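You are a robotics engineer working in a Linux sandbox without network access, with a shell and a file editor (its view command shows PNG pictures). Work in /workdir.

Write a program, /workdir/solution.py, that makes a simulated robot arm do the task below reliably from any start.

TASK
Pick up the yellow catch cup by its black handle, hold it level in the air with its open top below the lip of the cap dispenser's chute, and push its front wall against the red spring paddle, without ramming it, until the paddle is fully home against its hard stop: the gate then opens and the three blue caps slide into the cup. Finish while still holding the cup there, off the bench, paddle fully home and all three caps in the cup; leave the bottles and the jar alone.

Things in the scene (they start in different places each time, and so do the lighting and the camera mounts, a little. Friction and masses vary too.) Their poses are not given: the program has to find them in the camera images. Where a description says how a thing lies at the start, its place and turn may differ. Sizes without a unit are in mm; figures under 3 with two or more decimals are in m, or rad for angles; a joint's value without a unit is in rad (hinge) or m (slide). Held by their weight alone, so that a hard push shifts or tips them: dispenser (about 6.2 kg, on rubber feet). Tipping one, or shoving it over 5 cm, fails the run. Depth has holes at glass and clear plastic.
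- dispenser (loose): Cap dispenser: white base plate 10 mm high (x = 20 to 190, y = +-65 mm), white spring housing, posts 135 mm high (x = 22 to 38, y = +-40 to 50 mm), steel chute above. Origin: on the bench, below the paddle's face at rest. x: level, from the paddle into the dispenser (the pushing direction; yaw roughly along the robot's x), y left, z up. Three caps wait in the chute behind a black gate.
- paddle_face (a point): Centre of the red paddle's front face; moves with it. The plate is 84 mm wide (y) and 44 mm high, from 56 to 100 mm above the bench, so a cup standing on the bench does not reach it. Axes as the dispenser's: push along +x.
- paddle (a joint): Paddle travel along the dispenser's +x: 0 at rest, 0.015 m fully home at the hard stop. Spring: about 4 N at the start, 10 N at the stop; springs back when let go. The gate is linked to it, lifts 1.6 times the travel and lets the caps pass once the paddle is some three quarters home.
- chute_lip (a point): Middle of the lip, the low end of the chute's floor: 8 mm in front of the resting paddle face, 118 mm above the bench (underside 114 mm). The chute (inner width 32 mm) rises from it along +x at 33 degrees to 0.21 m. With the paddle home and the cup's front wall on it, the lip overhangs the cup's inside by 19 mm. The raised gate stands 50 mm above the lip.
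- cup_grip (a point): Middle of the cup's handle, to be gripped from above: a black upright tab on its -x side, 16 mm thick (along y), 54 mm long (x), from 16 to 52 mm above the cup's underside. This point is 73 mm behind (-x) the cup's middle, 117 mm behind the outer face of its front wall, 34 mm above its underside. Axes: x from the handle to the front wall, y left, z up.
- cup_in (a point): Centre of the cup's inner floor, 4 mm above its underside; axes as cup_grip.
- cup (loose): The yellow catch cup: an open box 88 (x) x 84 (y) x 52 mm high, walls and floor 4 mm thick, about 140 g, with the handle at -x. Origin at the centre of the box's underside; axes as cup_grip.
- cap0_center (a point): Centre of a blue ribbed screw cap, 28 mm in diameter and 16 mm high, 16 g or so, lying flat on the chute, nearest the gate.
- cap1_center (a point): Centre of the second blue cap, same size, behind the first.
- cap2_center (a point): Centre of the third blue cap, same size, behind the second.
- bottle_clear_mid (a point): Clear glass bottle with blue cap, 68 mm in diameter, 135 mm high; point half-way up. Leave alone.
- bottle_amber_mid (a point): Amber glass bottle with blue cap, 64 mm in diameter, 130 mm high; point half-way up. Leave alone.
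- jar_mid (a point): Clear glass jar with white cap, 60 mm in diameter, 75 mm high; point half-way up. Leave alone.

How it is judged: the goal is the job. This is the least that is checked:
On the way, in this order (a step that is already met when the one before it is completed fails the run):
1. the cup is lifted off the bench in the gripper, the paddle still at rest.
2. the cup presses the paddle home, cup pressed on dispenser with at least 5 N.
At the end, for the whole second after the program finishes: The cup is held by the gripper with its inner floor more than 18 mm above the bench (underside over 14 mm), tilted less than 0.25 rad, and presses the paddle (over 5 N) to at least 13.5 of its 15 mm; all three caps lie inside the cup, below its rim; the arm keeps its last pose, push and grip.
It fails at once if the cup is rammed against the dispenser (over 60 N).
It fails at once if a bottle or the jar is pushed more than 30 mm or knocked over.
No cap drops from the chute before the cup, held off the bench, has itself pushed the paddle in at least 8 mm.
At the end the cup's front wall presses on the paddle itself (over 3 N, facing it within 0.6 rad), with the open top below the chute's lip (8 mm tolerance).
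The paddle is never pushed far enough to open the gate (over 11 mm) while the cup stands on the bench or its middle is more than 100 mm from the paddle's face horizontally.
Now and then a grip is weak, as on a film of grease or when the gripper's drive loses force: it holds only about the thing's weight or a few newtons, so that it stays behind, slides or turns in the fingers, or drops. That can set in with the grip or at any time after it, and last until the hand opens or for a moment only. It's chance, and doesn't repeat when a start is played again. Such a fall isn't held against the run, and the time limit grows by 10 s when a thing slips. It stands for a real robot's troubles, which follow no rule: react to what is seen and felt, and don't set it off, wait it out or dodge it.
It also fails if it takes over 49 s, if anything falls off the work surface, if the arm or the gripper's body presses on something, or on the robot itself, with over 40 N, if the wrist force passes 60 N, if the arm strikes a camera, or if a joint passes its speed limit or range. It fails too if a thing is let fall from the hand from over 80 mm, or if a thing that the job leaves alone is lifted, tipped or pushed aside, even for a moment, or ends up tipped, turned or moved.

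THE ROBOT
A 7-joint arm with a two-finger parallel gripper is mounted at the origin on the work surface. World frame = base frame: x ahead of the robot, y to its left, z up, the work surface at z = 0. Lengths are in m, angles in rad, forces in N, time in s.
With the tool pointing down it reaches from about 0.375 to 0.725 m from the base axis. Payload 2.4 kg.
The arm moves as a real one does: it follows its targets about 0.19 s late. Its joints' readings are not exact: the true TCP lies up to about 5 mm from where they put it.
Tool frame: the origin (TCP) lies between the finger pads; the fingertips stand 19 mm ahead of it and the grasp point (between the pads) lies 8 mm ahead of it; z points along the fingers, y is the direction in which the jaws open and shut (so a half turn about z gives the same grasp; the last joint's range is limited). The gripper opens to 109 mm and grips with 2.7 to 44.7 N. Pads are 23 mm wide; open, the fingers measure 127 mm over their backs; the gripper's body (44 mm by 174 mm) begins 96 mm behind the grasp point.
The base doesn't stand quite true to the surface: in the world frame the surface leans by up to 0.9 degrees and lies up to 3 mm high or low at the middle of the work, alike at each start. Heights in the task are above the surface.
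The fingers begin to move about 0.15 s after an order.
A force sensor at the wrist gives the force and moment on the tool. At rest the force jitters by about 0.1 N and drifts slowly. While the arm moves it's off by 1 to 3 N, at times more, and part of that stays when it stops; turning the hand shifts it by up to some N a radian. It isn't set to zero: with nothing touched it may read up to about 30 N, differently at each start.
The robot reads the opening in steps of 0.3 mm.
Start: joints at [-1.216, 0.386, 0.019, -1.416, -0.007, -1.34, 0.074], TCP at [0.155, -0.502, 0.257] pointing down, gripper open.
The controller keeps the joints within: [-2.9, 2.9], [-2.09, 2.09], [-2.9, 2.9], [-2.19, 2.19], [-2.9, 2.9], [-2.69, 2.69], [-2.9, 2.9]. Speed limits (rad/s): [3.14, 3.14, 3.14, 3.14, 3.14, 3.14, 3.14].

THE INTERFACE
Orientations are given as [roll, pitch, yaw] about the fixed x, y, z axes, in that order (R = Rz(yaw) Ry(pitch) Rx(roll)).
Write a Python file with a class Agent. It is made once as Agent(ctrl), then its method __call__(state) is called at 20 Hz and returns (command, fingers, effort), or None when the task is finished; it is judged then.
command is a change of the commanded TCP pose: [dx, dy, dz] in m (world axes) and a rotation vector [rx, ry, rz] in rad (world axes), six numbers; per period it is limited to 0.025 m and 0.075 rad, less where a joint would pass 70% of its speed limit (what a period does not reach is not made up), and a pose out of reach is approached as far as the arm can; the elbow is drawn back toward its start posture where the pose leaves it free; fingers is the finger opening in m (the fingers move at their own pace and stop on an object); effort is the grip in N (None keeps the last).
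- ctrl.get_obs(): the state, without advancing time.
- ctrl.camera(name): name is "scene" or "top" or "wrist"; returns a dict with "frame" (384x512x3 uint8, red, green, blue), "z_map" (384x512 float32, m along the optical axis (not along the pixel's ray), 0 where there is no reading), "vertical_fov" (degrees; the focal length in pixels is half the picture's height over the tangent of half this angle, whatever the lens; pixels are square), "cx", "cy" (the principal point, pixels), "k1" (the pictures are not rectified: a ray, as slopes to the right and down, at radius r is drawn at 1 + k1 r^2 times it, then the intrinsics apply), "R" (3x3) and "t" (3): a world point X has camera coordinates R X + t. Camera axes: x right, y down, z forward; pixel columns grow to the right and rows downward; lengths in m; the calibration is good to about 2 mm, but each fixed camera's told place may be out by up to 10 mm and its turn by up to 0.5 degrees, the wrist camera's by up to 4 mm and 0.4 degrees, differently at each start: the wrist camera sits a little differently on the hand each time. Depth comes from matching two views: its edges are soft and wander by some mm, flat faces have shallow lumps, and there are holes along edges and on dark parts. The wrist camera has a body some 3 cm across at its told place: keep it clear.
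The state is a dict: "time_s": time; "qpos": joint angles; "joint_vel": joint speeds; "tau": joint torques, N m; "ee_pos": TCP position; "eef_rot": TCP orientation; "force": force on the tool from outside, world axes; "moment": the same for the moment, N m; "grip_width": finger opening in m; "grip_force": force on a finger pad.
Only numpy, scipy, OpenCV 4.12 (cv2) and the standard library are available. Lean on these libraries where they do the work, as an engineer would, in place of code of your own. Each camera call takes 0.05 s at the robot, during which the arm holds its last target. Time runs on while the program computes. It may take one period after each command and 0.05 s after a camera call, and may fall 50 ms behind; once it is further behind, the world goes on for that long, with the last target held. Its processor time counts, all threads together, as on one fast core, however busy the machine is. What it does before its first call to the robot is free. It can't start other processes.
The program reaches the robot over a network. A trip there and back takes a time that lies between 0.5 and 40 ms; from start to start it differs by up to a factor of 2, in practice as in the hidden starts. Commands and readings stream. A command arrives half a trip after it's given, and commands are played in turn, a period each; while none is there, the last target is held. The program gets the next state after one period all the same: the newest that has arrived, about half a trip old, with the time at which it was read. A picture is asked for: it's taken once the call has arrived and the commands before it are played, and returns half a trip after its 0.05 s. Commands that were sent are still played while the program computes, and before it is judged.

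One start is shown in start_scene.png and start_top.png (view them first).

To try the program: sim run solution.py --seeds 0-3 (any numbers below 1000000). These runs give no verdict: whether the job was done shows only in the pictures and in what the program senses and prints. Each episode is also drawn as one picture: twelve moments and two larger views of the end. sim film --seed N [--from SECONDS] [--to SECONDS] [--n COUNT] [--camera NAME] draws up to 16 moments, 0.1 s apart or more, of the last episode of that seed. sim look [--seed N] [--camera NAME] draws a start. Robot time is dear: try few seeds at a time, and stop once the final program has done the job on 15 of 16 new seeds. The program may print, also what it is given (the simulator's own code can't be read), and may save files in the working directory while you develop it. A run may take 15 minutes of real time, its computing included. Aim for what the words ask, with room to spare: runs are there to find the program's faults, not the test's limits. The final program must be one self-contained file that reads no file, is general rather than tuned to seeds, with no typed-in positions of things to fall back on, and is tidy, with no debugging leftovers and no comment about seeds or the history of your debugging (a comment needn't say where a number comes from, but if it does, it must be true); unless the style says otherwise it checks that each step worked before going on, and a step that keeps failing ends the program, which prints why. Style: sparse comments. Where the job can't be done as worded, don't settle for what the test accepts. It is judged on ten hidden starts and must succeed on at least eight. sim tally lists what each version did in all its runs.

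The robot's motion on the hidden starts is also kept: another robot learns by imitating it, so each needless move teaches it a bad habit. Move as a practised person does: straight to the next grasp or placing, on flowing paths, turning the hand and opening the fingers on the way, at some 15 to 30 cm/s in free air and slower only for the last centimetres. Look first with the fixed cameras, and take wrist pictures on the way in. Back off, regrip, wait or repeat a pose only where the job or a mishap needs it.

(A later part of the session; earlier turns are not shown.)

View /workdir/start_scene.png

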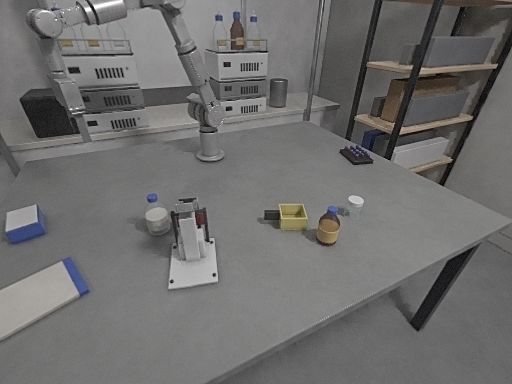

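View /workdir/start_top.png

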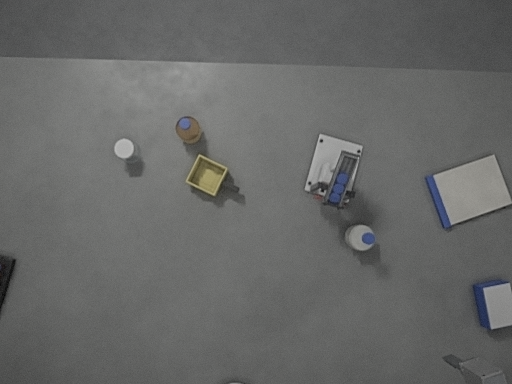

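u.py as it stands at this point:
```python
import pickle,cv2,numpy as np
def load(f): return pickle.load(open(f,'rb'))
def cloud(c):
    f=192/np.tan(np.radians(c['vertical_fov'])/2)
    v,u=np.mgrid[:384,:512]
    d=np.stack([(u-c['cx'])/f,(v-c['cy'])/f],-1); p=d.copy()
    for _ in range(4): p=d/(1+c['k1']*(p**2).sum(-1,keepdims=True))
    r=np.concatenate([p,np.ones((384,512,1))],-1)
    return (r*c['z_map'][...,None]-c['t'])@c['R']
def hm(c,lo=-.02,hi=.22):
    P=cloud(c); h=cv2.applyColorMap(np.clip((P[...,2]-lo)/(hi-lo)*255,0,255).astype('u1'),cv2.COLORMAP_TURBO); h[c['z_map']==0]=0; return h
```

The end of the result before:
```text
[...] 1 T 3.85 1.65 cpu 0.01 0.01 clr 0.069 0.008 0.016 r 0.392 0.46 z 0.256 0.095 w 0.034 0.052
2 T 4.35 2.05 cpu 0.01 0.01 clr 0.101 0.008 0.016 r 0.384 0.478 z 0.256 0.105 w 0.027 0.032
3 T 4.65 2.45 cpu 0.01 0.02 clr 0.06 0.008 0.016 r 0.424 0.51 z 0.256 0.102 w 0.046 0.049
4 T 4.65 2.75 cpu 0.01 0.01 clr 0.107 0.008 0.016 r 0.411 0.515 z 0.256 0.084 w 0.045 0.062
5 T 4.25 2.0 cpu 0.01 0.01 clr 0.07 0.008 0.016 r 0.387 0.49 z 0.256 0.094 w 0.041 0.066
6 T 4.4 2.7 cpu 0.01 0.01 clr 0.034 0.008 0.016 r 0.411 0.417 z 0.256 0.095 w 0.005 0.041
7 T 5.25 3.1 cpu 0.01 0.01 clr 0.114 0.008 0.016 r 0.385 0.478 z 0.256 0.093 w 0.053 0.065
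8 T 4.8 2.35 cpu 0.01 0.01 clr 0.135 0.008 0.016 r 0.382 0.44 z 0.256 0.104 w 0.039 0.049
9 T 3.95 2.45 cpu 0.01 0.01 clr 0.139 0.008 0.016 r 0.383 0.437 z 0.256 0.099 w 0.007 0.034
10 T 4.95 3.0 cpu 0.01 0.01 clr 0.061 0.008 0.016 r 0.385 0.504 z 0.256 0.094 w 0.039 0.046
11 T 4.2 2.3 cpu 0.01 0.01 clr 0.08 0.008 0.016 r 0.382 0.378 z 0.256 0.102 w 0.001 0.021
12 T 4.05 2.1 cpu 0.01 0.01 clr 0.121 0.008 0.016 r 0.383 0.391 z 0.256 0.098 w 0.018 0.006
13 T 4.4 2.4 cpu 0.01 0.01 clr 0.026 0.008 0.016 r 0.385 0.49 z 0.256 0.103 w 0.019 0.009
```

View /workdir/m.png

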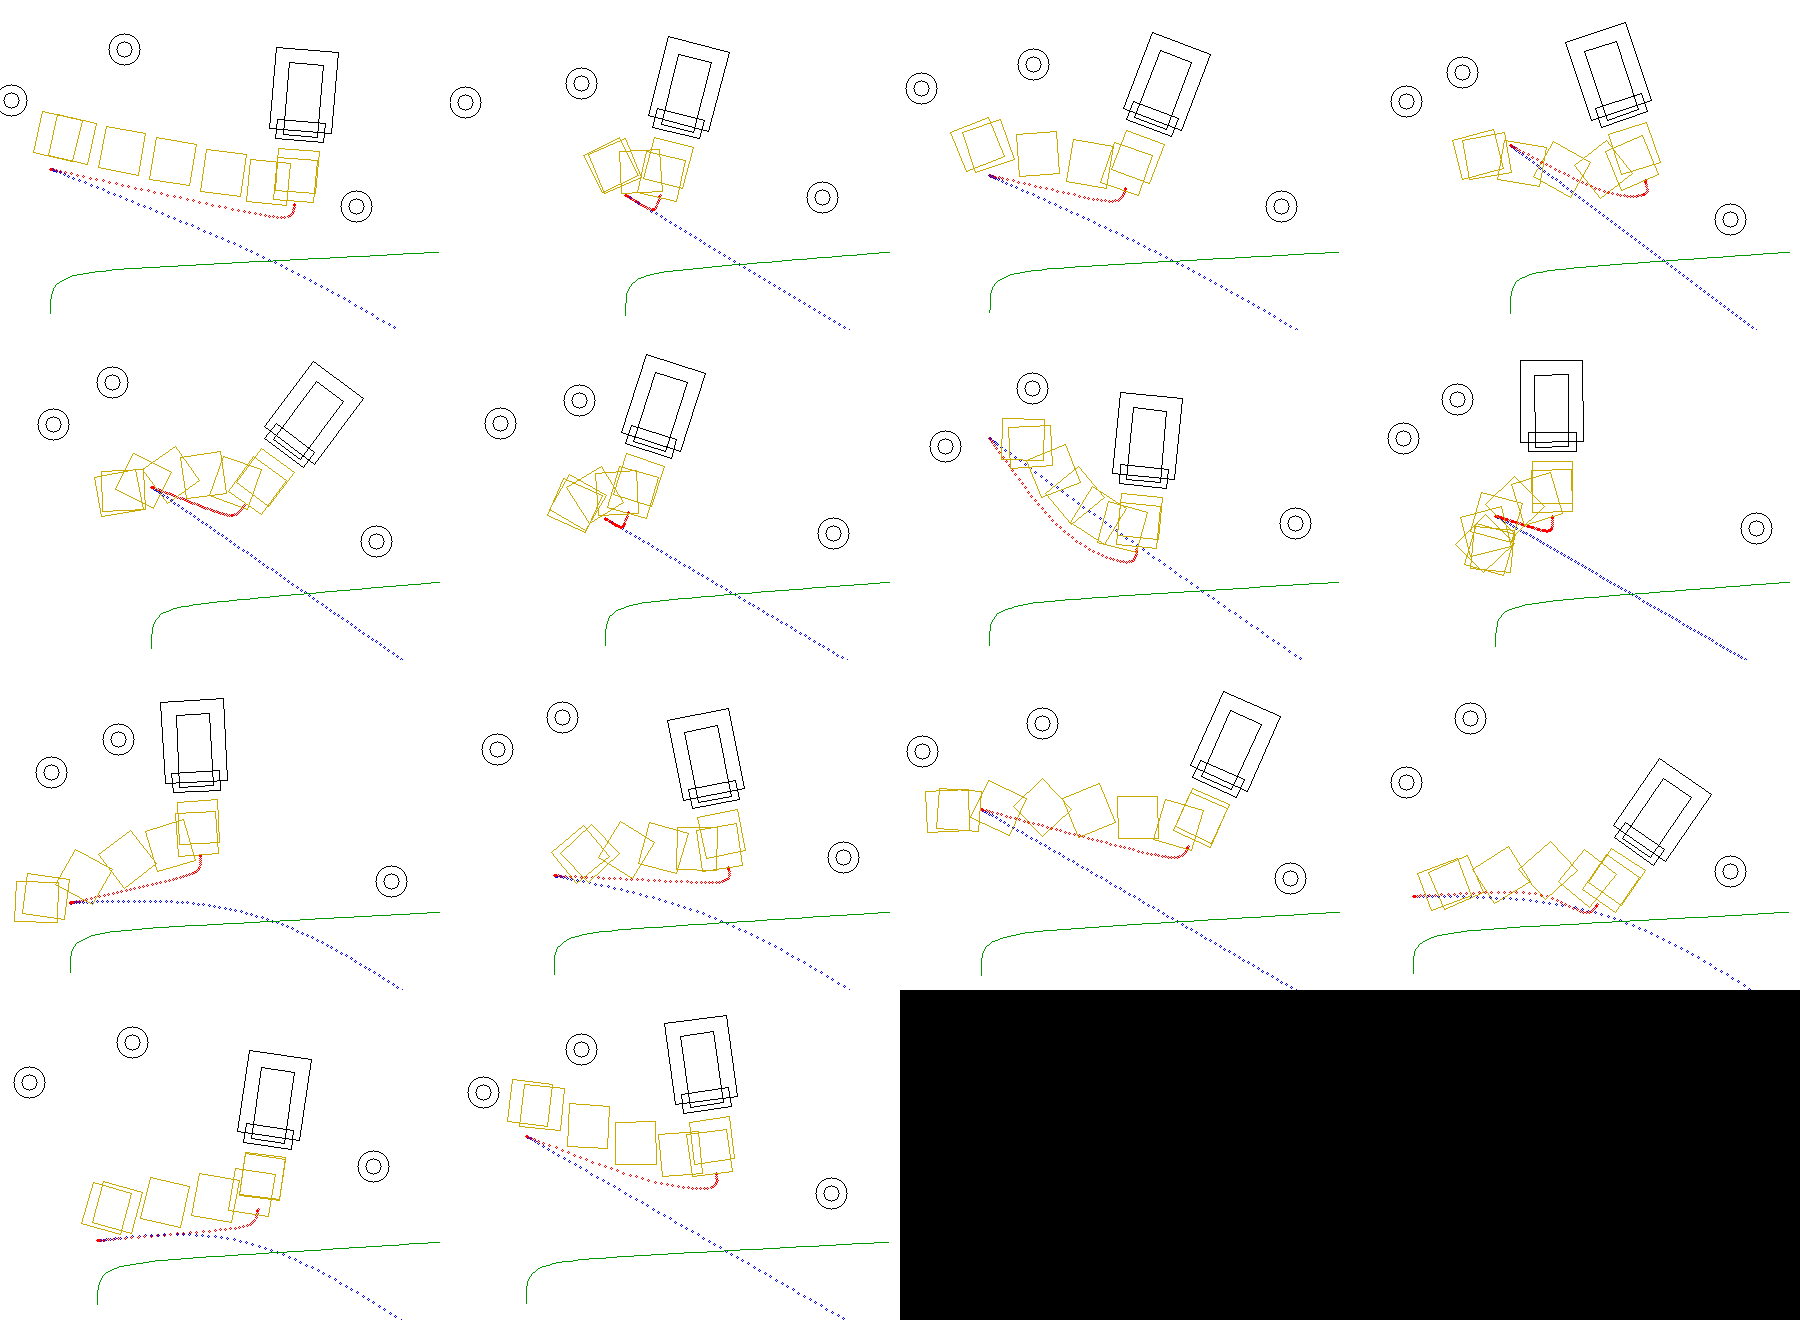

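```bash
cd /workdir; cat > dev_tail.py <<'E'

import pickle,time,sys
np.set_printoptions(linewidth=200,suppress=True,precision=4)
_A=Agent; _check=Hold.check; MOVES=[]
def check(s,v):
    m=s.fit(v); MOVES.append(None if m is None else (round(1e3*np.linalg.norm((m-s.rest)[:3]),1),round(np.linalg.norm((m-s.rest)[3:]),3))); _check(s,v)
Hold.check=check
_fp=find_paddle
def find_paddle(v,d):
    p=_fp(v,d); print('paddle',None if p is None else np.r_[to_local(d,p[:2]),p[2]-d[2]]); return p
class Agent(_A):
    def __init__(s,c): super().__init__(c); s.log=[]; s.pics=[]; s.t0=None; s.done=False
    def phase(s):
        g=s.job; n=[]
        while g is not None and g.gi_frame is not None: n.append(g.gi_frame.f_code.co_name); g=g.gi_yieldfrom
        return '/'.join(n[1:])
    def look(s,n):
        c=s.ctrl.camera(n); s.pics.append((len(s.log),n,c,s.state)); return View(c)
    def __call__(s,st):
        r=super().__call__(st); ph=s.phase()
        s.log.append((st,s.target.copy(),ph,r))
        if r is None:
            print('moves',[m if m is None else tuple(map(float,m)) for m in MOVES]); print('hold',s.hold and s.hold.offset,'travel',s.hold and -s.gap(s.hand))
            fn='/workdir/data/r_%d.pkl'%time.time_ns(); pickle.dump((s.log,s.pics),open(fn,'wb')); print(fn); return r
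        return inject(s,st,ph,r)
def inject(s,st,ph,r): return r
E
cat > dev.sh <<'E'
#!/bin/bash
cat solution.py dev_tail.py $2 > dev.py; sim run dev.py --seeds $1 > log.txt
python3 - <<'P'
import re,os
t=open('log.txt').read()
for b in re.split(r'(?m)^(?=seed \d+:)',t):
    m=re.search(r'seed (\d+):.*?(/workdir/data/r_\d+.pkl)',b,re.S)
    if m: os.rename(m[2],f'data/run{m[1]}.pkl')
print(re.sub(r'.*data/r_.*\n','',t))
P
E
chmod +x dev.sh; ./dev.sh 0-3
```

```text
seed 0: ran (12.44 s)
  peaks (forces smoothed over 0.04 s; joint_speed as a share of its limit): {'wrist_N': 17.67, 'joint_speed': 0.26}
  printed:
    paddle None
    11.1 s: paddle home at 17 N, chute empty, caps seen in the cup
    moves [(1.2, 0.007), (0.3, 0.008), (0.6, 0.01), (0.8, 0.015), (2.4, 0.013), (0.6, 0.008), (1.4, 0.024), (1.5, 0.03), (1.9, 0.044), (1.8, 0.036), (2.2, 0.039)]
    hold [-0.0724  0.0006  0.0429 -0.0084] travel 0.02381911134220248
seed 1: ran (13.22 s)
  peaks (forces smoothed over 0.04 s; joint_speed as a share of its limit): {'wrist_N': 18.69, 'joint_speed': 0.21}
  printed:
    5.3 s: the cup slid 15 mm and turned 0.05 rad in the fingers
    paddle [ 0.0063  0.0063 -0.0045]
    11.9 s: paddle home at 18 N, chute empty, caps seen in the cup
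    moves [(15.0, 0.048), (1.6, 0.002), (0.8, 0.023), (1.0, 0.019), (1.6, 0.026), (1.8, 0.022), (1.4, 0.031), (2.1, 0.016), (2.5, 0.004), (1.7, 0.018)]
    hold [-0.0734 -0.0024  0.0434 -0.0079] travel 0.015127781669362756
seed 2: ran (11.3 s)
  peaks (forces smoothed over 0.04 s; joint_speed as a share of its limit): {'wrist_N': 18.12, 'joint_speed': 0.16}
  printed:
    paddle [ 0.0033 -0.0005  0.0049]
    9.9 s: paddle home at 18 N, chute empty, caps seen in the cup
    moves [(0.3, 0.012), (0.4, 0.009), (0.9, 0.004), (1.3, 0.009), (1.9, 0.011), (0.3, 0.024), (0.5, 0.031), (0.7, 0.038), (0.9, 0.04), (1.7, 0.053)]
    hold [-0.0726 -0.0003  0.0419  0.0018] travel 0.013448746678244557
seed 3: ran (12.29 s)
  peaks (forces smoothed over 0.04 s; joint_speed as a share of its limit): {'wrist_N': 17.33, 'joint_speed': 0.4}
  printed:
    paddle [ 0.0038 -0.0016  0.0134]
    10.9 s: paddle home at 17 N, chute empty, caps seen in the cup
    moves [(0.2, 0.007), (1.4, 0.011), (1.5, 0.018), (1.0, 0.011), (1.8, 0.014), (1.2, 0.008), (0.5, 0.011), (0.7, 0.01), (0.1, 0.018), (0.6, 0.01), (0.2, 0.015)]
    hold [-0.0729 -0.0012  0.0418  0.0093] travel 0.013926539388353839
seed 0 drawn, picture: /workdir/pics/film_19_0.png
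seed 1 drawn, picture: /workdir/pics/film_19_1.png
seed 2 drawn, picture: /workdir/pics/film_19_2.png
seed 3 drawn, picture: /workdir/pics/film_19_3.png
4 run
```

View /workdir/pics/film_19_1.png

```bash
cd /workdir; cat > show.py <<'E'
import sys; from u import *
log,pics=load(f'data/run{sys.argv[1]}.pkl'); I=[]
for i,n,c,st in pics[1:]:
    im=cv2.resize(c['frame'][...,::-1],(384,288),interpolation=cv2.INTER_AREA); cv2.putText(im,f"{log[min(i,len(log)-1)][2]} {st['time_s']:.2f}",(5,280),0,.5,(0,255,0)); I.append(im)
I+=[I[0]*0]*(-len(I)%5)
cv2.imwrite(sys.argv[2] if len(sys.argv)>2 else 'm.png',np.vstack([np.hstack(I[i:i+5]) for i in range(0,len(I),5)]))
E
cat > tr.py <<'E'
import sys; from u import *
np.set_printoptions(linewidth=200,suppress=True,precision=3)
log,pics=load(f'data/run{sys.argv[1]}.pkl'); a,b,k=float(sys.argv[2]),float(sys.argv[3]),int(sys.argv[4])
for st,p,ph,r in log[::k]:
    if a<=st['time_s']<=b: print(f"{st['time_s']:.2f}",ph,p,((st['ee_pos']-p[:3])*1e3).round(1),round((st['eef_rot'][2]-p[3]+np.pi)%(2*np.pi)-np.pi,3),st['qpos'][[2,3,6]].round(2),(st['force']-log[0][0]['force']).round(1),round(st['grip_width'],4),round(st['grip_force'],1),None if r is None else r[0][[0,1,2,5]])
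E
python3 show.py 1; python3 show.py 0 m2.png; python3 tr.py 1 3.3 12 2
```

View /workdir/m.png

View /workdir/m2.png

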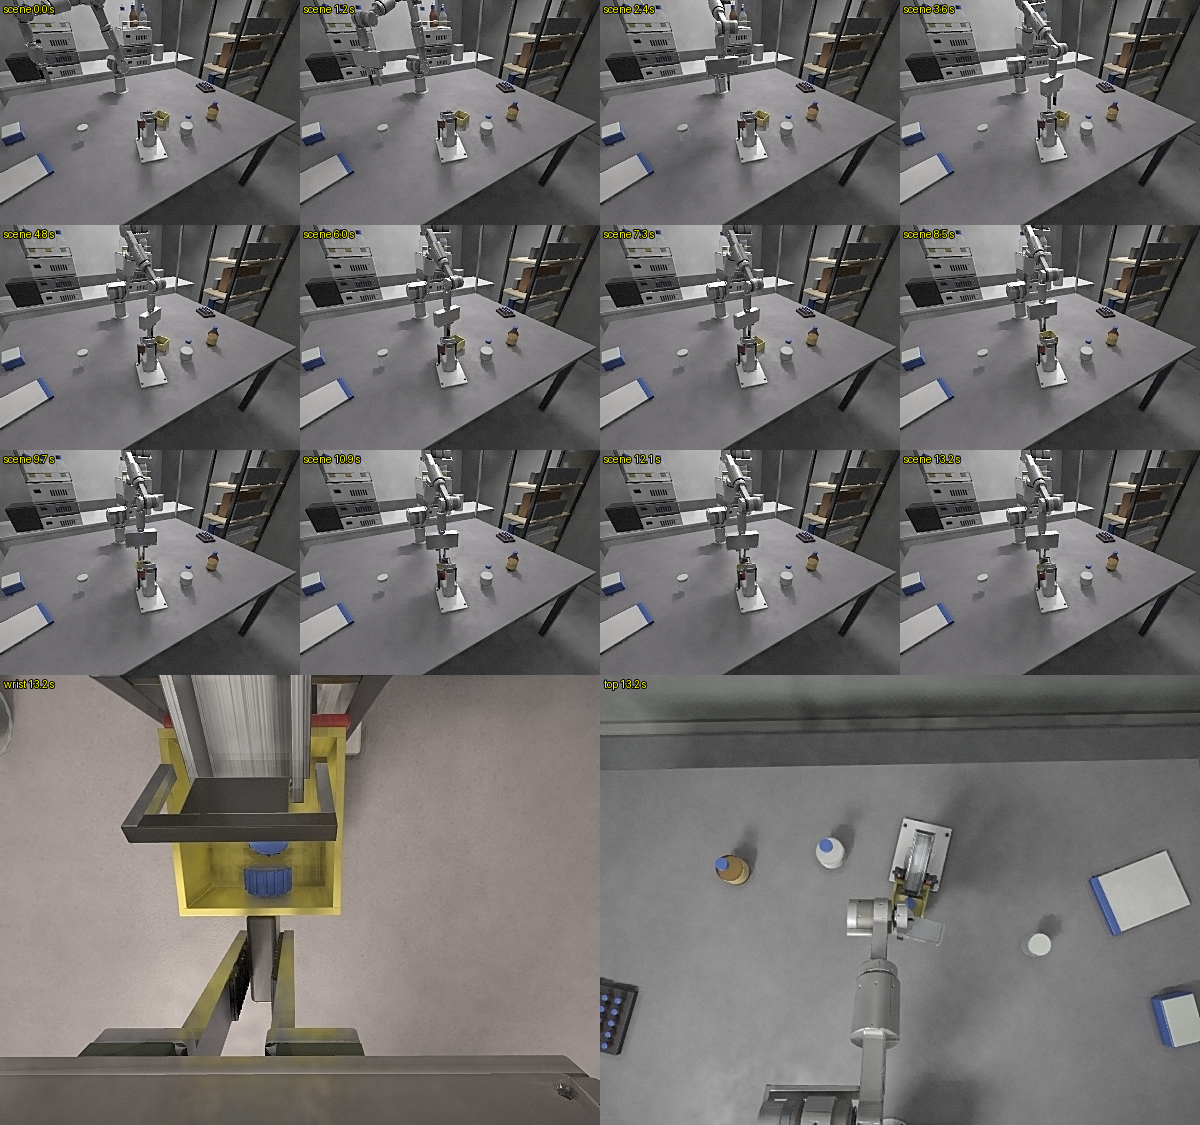

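```text
3.42 reach [0.49  0.05  0.089 0.454] [-1.8 -5.1 33.3] -0.012 [ 0.36 -1.82 -0.11] [1.2 1.7 1.1] 0.052 0.0 [ 0.    -0.    -0.007  0.002]
3.57 reach [0.492 0.046 0.077 0.463] [-2.6  1.1 27.7] -0.014 [ 0.34 -1.84 -0.11] [-0.8  1.1 -0.9] 0.052 0.0 [ 0.001 -0.003 -0.006  0.005]
3.67 reach [0.494 0.04  0.068 0.475] [-3.7  7.7 25.6] -0.019 [ 0.33 -1.85 -0.11] [-0.5  1.6 -0.5] 0.052 0.0 [ 0.001 -0.003 -0.004  0.005]
3.77 reach [0.495 0.036 0.061 0.482] [-3.4 10.7 21.6] -0.016 [ 0.32 -1.85 -0.12] [ 0.4  2.7 -0.9] 0.052 0.0 [ 0.001 -0.002 -0.003  0.003]
3.87 reach [0.495 0.035 0.055 0.483] [-2.1  5.  18. ] -0.009 [ 0.31 -1.86 -0.14] [-0.3  1.4 -0.8] 0.052 0.0 [ 0.     0.    -0.003  0.   ]
3.97 reach [0.495 0.035 0.052 0.483] [-1.2 -1.6 12.7] -0.008 [ 0.29 -1.86 -0.16] [ 0.1  0.1 -1.6] 0.052 0.0 [ 0.     0.    -0.001  0.   ]
4.07 reach [0.495 0.035 0.05  0.483] [-1.1 -5.7  9.1] -0.008 [ 0.27 -1.86 -0.16] [ 0.9  0.7 -0.1] 0.052 0.0 [ 0.     0.    -0.001  0.   ]
4.17 grasp [0.495 0.035 0.05  0.483] [-0.9 -4.2  5.2] -0.004 [ 0.26 -1.86 -0.17] [-0.1  1.2 -0.1] 0.052 0.0 [0. 0. 0. 0.]
4.27 grasp [0.495 0.035 0.05  0.483] [-0.7 -1.   2.7] 0.002 [ 0.26 -1.86 -0.18] [0.6 0.8 0.2] 0.052 0.0 [0. 0. 0. 0.]
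4.37 grasp [0.495 0.035 0.05  0.483] [-0.4  2.3  1.4] 0.009 [ 0.25 -1.86 -0.18] [-0.   1.7  0.3] 0.0428 0.0 [0. 0. 0. 0.]
4.47 grasp [0.495 0.035 0.05  0.483] [-2.3  0.3  0.8] 0.006 [ 0.24 -1.86 -0.19] [ 0.2  1.2 -0.3] 0.0288 0.0 [0. 0. 0. 0.]
4.57 carry [0.495 0.035 0.052 0.483] [-1.9 -0.4 -1. ] 0.004 [ 0.23 -1.86 -0.2 ] [0.4 1.9 1.3] 0.0158 43.9 [-0.    -0.     0.002 -0.   ]
4.72 carry [0.495 0.035 0.057 0.483] [-1.3 -1.1 -5.9] 0.003 [ 0.21 -1.86 -0.2 ] [ 0.2  1.2 -1.7] 0.0158 43.9 [-0.    -0.     0.003 -0.   ]
4.83 carry [0.495 0.035 0.068 0.478] [ -1.   -1.1 -16.8] 0.006 [ 0.21 -1.85 -0.21] [ 0.4  1.6 -1.8] 0.0158 43.9 [-0.    -0.     0.007 -0.003]
4.92 carry [0.494 0.033 0.084 0.46 ] [ -0.5   0.  -28.4] 0.023 [ 0.2  -1.85 -0.21] [-0.3  1.2 -3. ] 0.0158 43.9 [-0.001 -0.001  0.008 -0.011]
5.03 carry [0.492 0.03  0.096 0.421] [  1.9   2.6 -29.4] 0.056 [ 0.19 -1.84 -0.22] [ 0.   0.8 -2.1] 0.0158 43.9 [-0.001 -0.002  0.005 -0.022]
5.12 carry [0.488 0.025 0.101 0.357] [  5.2   6.4 -20.3] 0.104 [ 0.19 -1.82 -0.22] [ 0.9  0.8 -1. ] 0.0158 43.9 [-0.002 -0.003  0.001 -0.036]
5.22 carry [0.483 0.018 0.101 0.263] [ 8.7 11.1 -9. ] 0.162 [ 0.17 -1.81 -0.2 ] [ 0.6  2.4 -1.1] 0.0158 43.9 [-0.003 -0.004 -0.    -0.05 ]
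5.38 let_go [0.483 0.018 0.098 0.263] [4.6 3.7 2.2] 0.069 [ 0.14 -1.81 -0.14] [-0.2  0.6 -2.7] 0.0158 43.9 [ 0.     0.    -0.002  0.   ]
5.47 let_go [0.483 0.018 0.09  0.263] [ 2.7 -0.  11.6] 0.024 [ 0.12 -1.81 -0.11] [ 0.1  0.8 -1.5] 0.0158 43.9 [ 0.     0.    -0.005  0.   ]
5.58 let_go [0.483 0.018 0.079 0.263] [ 1.5 -1.3 21.3] 0.008 [ 0.11 -1.82 -0.1 ] [ 0.6  0.9 -0.8] 0.0158 43.9 [ 0.     0.    -0.006  0.   ]
5.67 let_go [0.483 0.018 0.069 0.263] [ 1.2 -1.  25. ] 0.005 [ 0.1  -1.83 -0.1 ] [ 0.6  1.6 -1.3] 0.0158 43.9 [ 0.     0.    -0.005  0.   ]
5.78 let_go [0.483 0.018 0.061 0.263] [ 0.5 -1.2 22.8] 0.004 [ 0.1  -1.84 -0.1 ] [-0.1  1.7 -1.8] 0.0161 10.0 [ 0.     0.    -0.004  0.   ]
5.88 let_go [0.483 0.018 0.056 0.263] [ 0.  -1.4 18.3] 0.002 [ 0.09 -1.85 -0.1 ] [ 0.   1.2 -1.7] 0.0161 10.0 [ 0.     0.    -0.002  0.   ]
5.97 let_go [0.483 0.018 0.053 0.263] [-0.2 -1.5 13.3] 0.001 [ 0.08 -1.85 -0.1 ] [-1.1  0.8 -2. ] 0.0161 10.0 [ 0.     0.    -0.001  0.   ]
6.08 let_go [0.483 0.018 0.051 0.263] [-0.3 -1.5  8.3] 0.001 [ 0.08 -1.86 -0.11] [ 0.6  0.6 -1. ] 0.0161 10.0 [ 0.     0.    -0.001  0.   ]
6.17 let_go/wait [0.483 0.018 0.051 0.263] [-0.3 -1.6  4.4] 0.001 [ 0.07 -1.86 -0.11] [-0.2  1.1 -1.6] 0.0161 10.0 [0. 0. 0. 0.]
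6.28 let_go [0.483 0.018 0.051 0.263] [-0.3 -1.6  2.5] 0.001 [ 0.07 -1.86 -0.11] [-0.1  1.2 -1.4] 0.0161 10.0 [0. 0. 0. 0.]
6.38 let_go [0.483 0.018 0.051 0.263] [-0.3 -1.6  1.7] 0.001 [ 0.07 -1.86 -0.11] [-0.4  1.4 -1.7] 0.0161 10.0 [0. 0. 0. 0.]
6.47 let_go [0.483 0.018 0.051 0.263] [ 0.  -1.6  1.5] 0.001 [ 0.06 -1.86 -0.11] [ 0.5  1.3 -0. ] 0.025 0.0 [0. 0. 0. 0.]
6.58 let_go [0.483 0.018 0.051 0.263] [-0.4 -1.7  1.2] 0.001 [ 0.06 -1.86 -0.12] [0.  1.5 0.3] 0.039 0.0 [0. 0. 0. 0.]
6.67 reach/move_straight [0.484 0.018 0.051 0.264] [-1.3 -1.5  1.2] -0.0 [ 0.06 -1.86 -0.12] [0.3 1.1 0. ] 0.05 0.0 [ 0.    -0.    -0.     0.001]
6.83 reach/move_straight [0.486 0.017 0.05  0.27 ] [-3.2 -0.6  2.5] -0.005 [ 0.05 -1.86 -0.12] [ 0.2  1.3 -0.3] 0.052 0.0 [ 0.001 -0.    -0.001  0.002]
6.93 reach/move_straight [0.486 0.016 0.049 0.271] [-3.  -0.4  2.7] -0.005 [ 0.05 -1.86 -0.13] [-0.   1.4 -0. ] 0.052 0.0 [ 0. -0. -0.  0.]
7.03 grasp [0.486 0.016 0.049 0.271] [-1.9 -0.9  1.9] -0.002 [ 0.05 -1.86 -0.13] [ 0.7  1.1 -0.1] 0.052 0.0 [0. 0. 0. 0.]
7.13 grasp [0.486 0.016 0.049 0.271] [-1.  -1.5  1.4] -0.0 [ 0.04 -1.85 -0.14] [-0.1  1.2  0.5] 0.052 0.0 [0. 0. 0. 0.]
7.23 grasp [0.486 0.016 0.049 0.271] [-0.6 -1.6  1.3] 0.0 [ 0.04 -1.85 -0.14] [ 0.1  0.7 -0.1] 0.0428 0.0 [0. 0. 0. 0.]
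7.33 grasp [0.486 0.016 0.049 0.271] [-0.4 -1.7  1.3] 0.001 [ 0.04 -1.85 -0.14] [-0.1  1.   0. ] 0.0288 0.0 [0. 0. 0. 0.]
7.43 carry [0.486 0.016 0.051 0.271] [-0.5 -1.5 -0.6] 0.002 [ 0.04 -1.85 -0.14] [-0.9  1.1  3.1] 0.0158 43.8 [-0.    -0.     0.002 -0.   ]
7.58 carry [0.486 0.016 0.056 0.271] [-0.3 -1.4 -5.3] 0.002 [ 0.03 -1.85 -0.15] [-0.7  1.3 -0.1] 0.0158 43.8 [-0.    -0.     0.003 -0.   ]
7.68 carry [0.486 0.016 0.068 0.268] [ -0.7  -1.3 -16.3] 0.004 [ 0.03 -1.85 -0.15] [ 0.3  0.4 -1.4] 0.0158 43.8 [-0.    -0.     0.006 -0.002]
7.78 carry [0.485 0.015 0.083 0.257] [ -0.8  -0.6 -27.4] 0.014 [ 0.03 -1.84 -0.15] [-0.1  0.1 -1.8] 0.0158 43.8 [-0.    -0.001  0.007 -0.007]
7.88 carry [0.484 0.013 0.095 0.231] [  1.1   1.2 -29. ] 0.037 [ 0.03 -1.83 -0.15] [ 0.4  1.4 -2.5] 0.0158 43.8 [-0.001 -0.001  0.005 -0.015]
7.98 carry [0.481 0.009 0.1   0.186] [  4.    4.1 -21.2] 0.072 [ 0.02 -1.82 -0.14] [-0.   1.2 -0.5] 0.0158 43.8 [-0.002 -0.002  0.002 -0.026]
8.08 carry [0.476 0.004 0.1   0.114] [  7.3   8.1 -10. ] 0.12 [ 0.01 -1.81 -0.13] [-0.1  1.4 -0.9] 0.0158 43.8 [-0.002 -0.003  0.    -0.039]
8.24 carry [ 0.471 -0.004  0.1    0.026] [ 9.   9.3 -0.6] 0.136 [-0.01 -1.81 -0.08] [-0.4  1.3 -1.9] 0.0158 43.8 [-0.003 -0.004  0.    -0.043]
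8.34 carry [ 0.466 -0.01   0.101 -0.052] [11.5 11.9  1.3] 0.166 [-0.02 -1.81 -0.05] [ 0.6  0.6 -1.8] 0.0158 43.8 [-0.002 -0.003  0.    -0.038]
8.44 carry [ 0.463 -0.016  0.101 -0.12 ] [10.8 12.   1.8] 0.166 [-0.04 -1.82 -0.  ] [ 0.1  1.3 -2. ] 0.0158 43.8 [-0.002 -0.003  0.    -0.033]
8.54 carry [ 0.46  -0.021  0.101 -0.178] [ 9.1 11.   2. ] 0.151 [-0.06 -1.83  0.05] [ 0.1  1.6 -2.4] 0.0158 43.8 [-0.001 -0.002  0.    -0.028]
8.64 carry [ 0.461 -0.025  0.101 -0.225] [4.8 9.9 2. ] 0.127 [-0.08 -1.83  0.1 ] [-0.3  0.9 -1.7] 0.0158 43.8 [ 0.001 -0.002  0.    -0.022]
8.74 carry [ 0.467 -0.029  0.101 -0.251] [-4.5  9.1  2.1] 0.093 [-0.1  -1.84  0.14] [ 0.4  0.3 -2.3] 0.0158 43.8 [ 0.004 -0.002  0.    -0.01 ]
8.84 carry [ 0.477 -0.033  0.101 -0.258] [-15.1   8.2   2.5] 0.053 [-0.11 -1.84  0.17] [-0.3  0.3 -1.1] 0.0158 43.8 [ 0.005 -0.001  0.    -0.002]
8.94 carry [ 0.485 -0.035  0.101 -0.258] [-18.    6.2   2.7] 0.025 [-0.11 -1.82  0.19] [-0.8  0.9 -2.4] 0.0158 43.8 [ 0.004 -0.001  0.    -0.   ]
9.04 carry [ 0.49  -0.036  0.101 -0.259] [-15.7   3.4   2.4] 0.009 [-0.11 -1.8   0.2 ] [ 0.7  0.2 -2.2] 0.0158 43.8 [ 0.002 -0.001  0.    -0.   ]
9.14 dispense/press [ 0.495 -0.036  0.101 -0.263] [-12.7   0.5   1.9] 0.006 [-0.11 -1.78  0.2 ] [ 0.3  1.  -1.1] 0.0158 43.8 [ 0.003  0.001  0.    -0.005]
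9.29 dispense/press [ 0.5   -0.035  0.101 -0.263] [-10.6  -2.7   1.5] 0.004 [-0.1  -1.76  0.2 ] [ 0.2  1.8 -1.7] 0.0158 43.8 [0.003 0.001 0.    0.   ]
9.39 dispense/press [ 0.505 -0.034  0.101 -0.263] [-11.2  -3.8   1.4] 0.002 [-0.1  -1.74  0.2 ] [-0.3  0.6 -2.2] 0.0158 43.8 [0.002 0.001 0.    0.   ]
9.49 dispense/press [ 0.508 -0.034  0.101 -0.263] [-9.9 -2.8  1.3] 0.002 [-0.09 -1.73  0.21] [ 0.2  1.1 -2.2] 0.0158 43.8 [ 0.002 -0.     0.     0.   ]
9.59 dispense/press [ 0.511 -0.034  0.101 -0.263] [-8.7 -1.   1.2] 0.001 [-0.09 -1.72  0.21] [ 0.2  1.3 -1.2] 0.0158 43.8 [ 0.002 -0.     0.     0.   ]
9.69 dispense/press [ 0.515 -0.035  0.101 -0.263] [-8.2 -0.   1.2] 0.001 [-0.08 -1.71  0.22] [ 1.   1.1 -1.3] 0.0158 43.8 [ 0.002 -0.     0.     0.   ]
9.79 dispense/press [ 0.518 -0.036  0.101 -0.263] [-8.   0.3  1.3] 0.001 [-0.08 -1.7   0.22] [-0.1  0.2 -1. ] 0.0158 43.8 [ 0.002 -0.     0.     0.   ]
9.95 dispense/press [ 0.521 -0.037  0.101 -0.263] [-6.7 -0.   1.2] 0.001 [-0.08 -1.68  0.22] [-0.   0.7 -2. ] 0.0158 43.8 [ 0.002 -0.     0.     0.   ]
10.05 dispense/press [ 0.525 -0.038  0.101 -0.263] [-8.1  0.2  1.2] 0.006 [-0.07 -1.68  0.21] [-0.6  1.2 -0.6] 0.0158 43.8 [ 0.002 -0.     0.     0.   ]
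10.15 dispense/press [ 0.527 -0.039  0.101 -0.263] [-9.5  0.6  0.5] 0.006 [-0.07 -1.67  0.21] [-4.7  1.8  0.3] 0.0158 43.8 [ 0.001 -0.     0.     0.   ]
10.30 dispense/press [ 0.529 -0.039  0.101 -0.263] [-8.2  0.2  0.4] 0.006 [-0.07 -1.66  0.21] [-5.5  1.7 -0.1] 0.0158 43.8 [ 0.001 -0.     0.     0.   ]
10.40 dispense/press [ 0.531 -0.04   0.101 -0.263] [-8.6  0.4  0.3] 0.006 [-0.06 -1.65  0.21] [-6.4  2.3  0. ] 0.0158 43.8 [ 0.001 -0.     0.     0.   ]
10.50 dispense/press [ 0.533 -0.04   0.101 -0.263] [-8.8  0.5  0.2] 0.006 [-0.06 -1.65  0.21] [-6.9  2.7  0.3] 0.0158 43.8 [ 0.001 -0.     0.     0.   ]
10.66 dispense/press [ 0.535 -0.041  0.101 -0.263] [-8.3  0.4  0. ] 0.006 [-0.06 -1.64  0.21] [-8.1  2.7  0.4] 0.0158 43.8 [ 0.001 -0.     0.     0.   ]
10.76 dispense/press [ 0.536 -0.041  0.101 -0.263] [-8.7  0.5 -0.1] 0.006 [-0.05 -1.63  0.22] [-8.8  2.8  0.1] 0.0158 43.8 [ 0.001 -0.     0.     0.   ]
10.86 dispense/press [ 0.538 -0.041  0.101 -0.263] [-9.2  0.8 -0.4] 0.006 [-0.05 -1.63  0.22] [-9.5  3.6  0. ] 0.0158 43.9 [ 0.001 -0.     0.     0.   ]
11.01 dispense/press [ 0.539 -0.042  0.101 -0.263] [-8.7  0.6 -0.5] 0.006 [-0.05 -1.62  0.22] [-9.7  3.1 -0.1] 0.0158 43.8 [ 0.001 -0.     0.     0.   ]
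11.11 dispense/press [ 0.54  -0.042  0.101 -0.263] [-9.3  0.8 -0.7] 0.006 [-0.05 -1.62  0.22] [-9.8  3.5 -0.4] 0.0158 43.8 [ 0.001 -0.     0.     0.   ]
11.21 dispense/press [ 0.541 -0.042  0.101 -0.263] [-9.9  1.  -0.8] 0.006 [-0.04 -1.62  0.22] [-12.1   3.6   1.1] 0.0158 43.9 [ 0. -0.  0.  0.]
11.37 dispense/collect [ 0.542 -0.042  0.101 -0.263] [-10.2   1.   -1. ] 0.006 [-0.04 -1.61  0.22] [-15.    4.4   2.9] 0.0158 43.9 [ 0. -0.  0.  0.]
11.47 dispense/collect [ 0.542 -0.042  0.101 -0.263] [-10.3   1.1  -1. ] 0.007 [-0.04 -1.61  0.22] [-15.7   4.3   3. ] 0.0158 43.9 [ 0. -0.  0.  0.]
11.57 dispense/collect [ 0.542 -0.042  0.101 -0.263] [-10.3   1.1  -1.1] 0.007 [-0.04 -1.61  0.22] [-16.6   4.5   3. ] 0.0158 44.0 [-0.  0.  0.  0.]
11.78 dispense/collect [ 0.542 -0.042  0.101 -0.263] [-10.2   1.1  -1.2] 0.008 [-0.04 -1.61  0.22] [-16.9   4.7   3.4] 0.0158 44.0 [-0.  0.  0.  0.]
11.88  [ 0.542 -0.042  0.101 -0.263] [-10.2   1.1  -1.3] 0.008 [-0.04 -1.61  0.22] [-17.2   4.5   3.7] 0.0158 44.0 None
```

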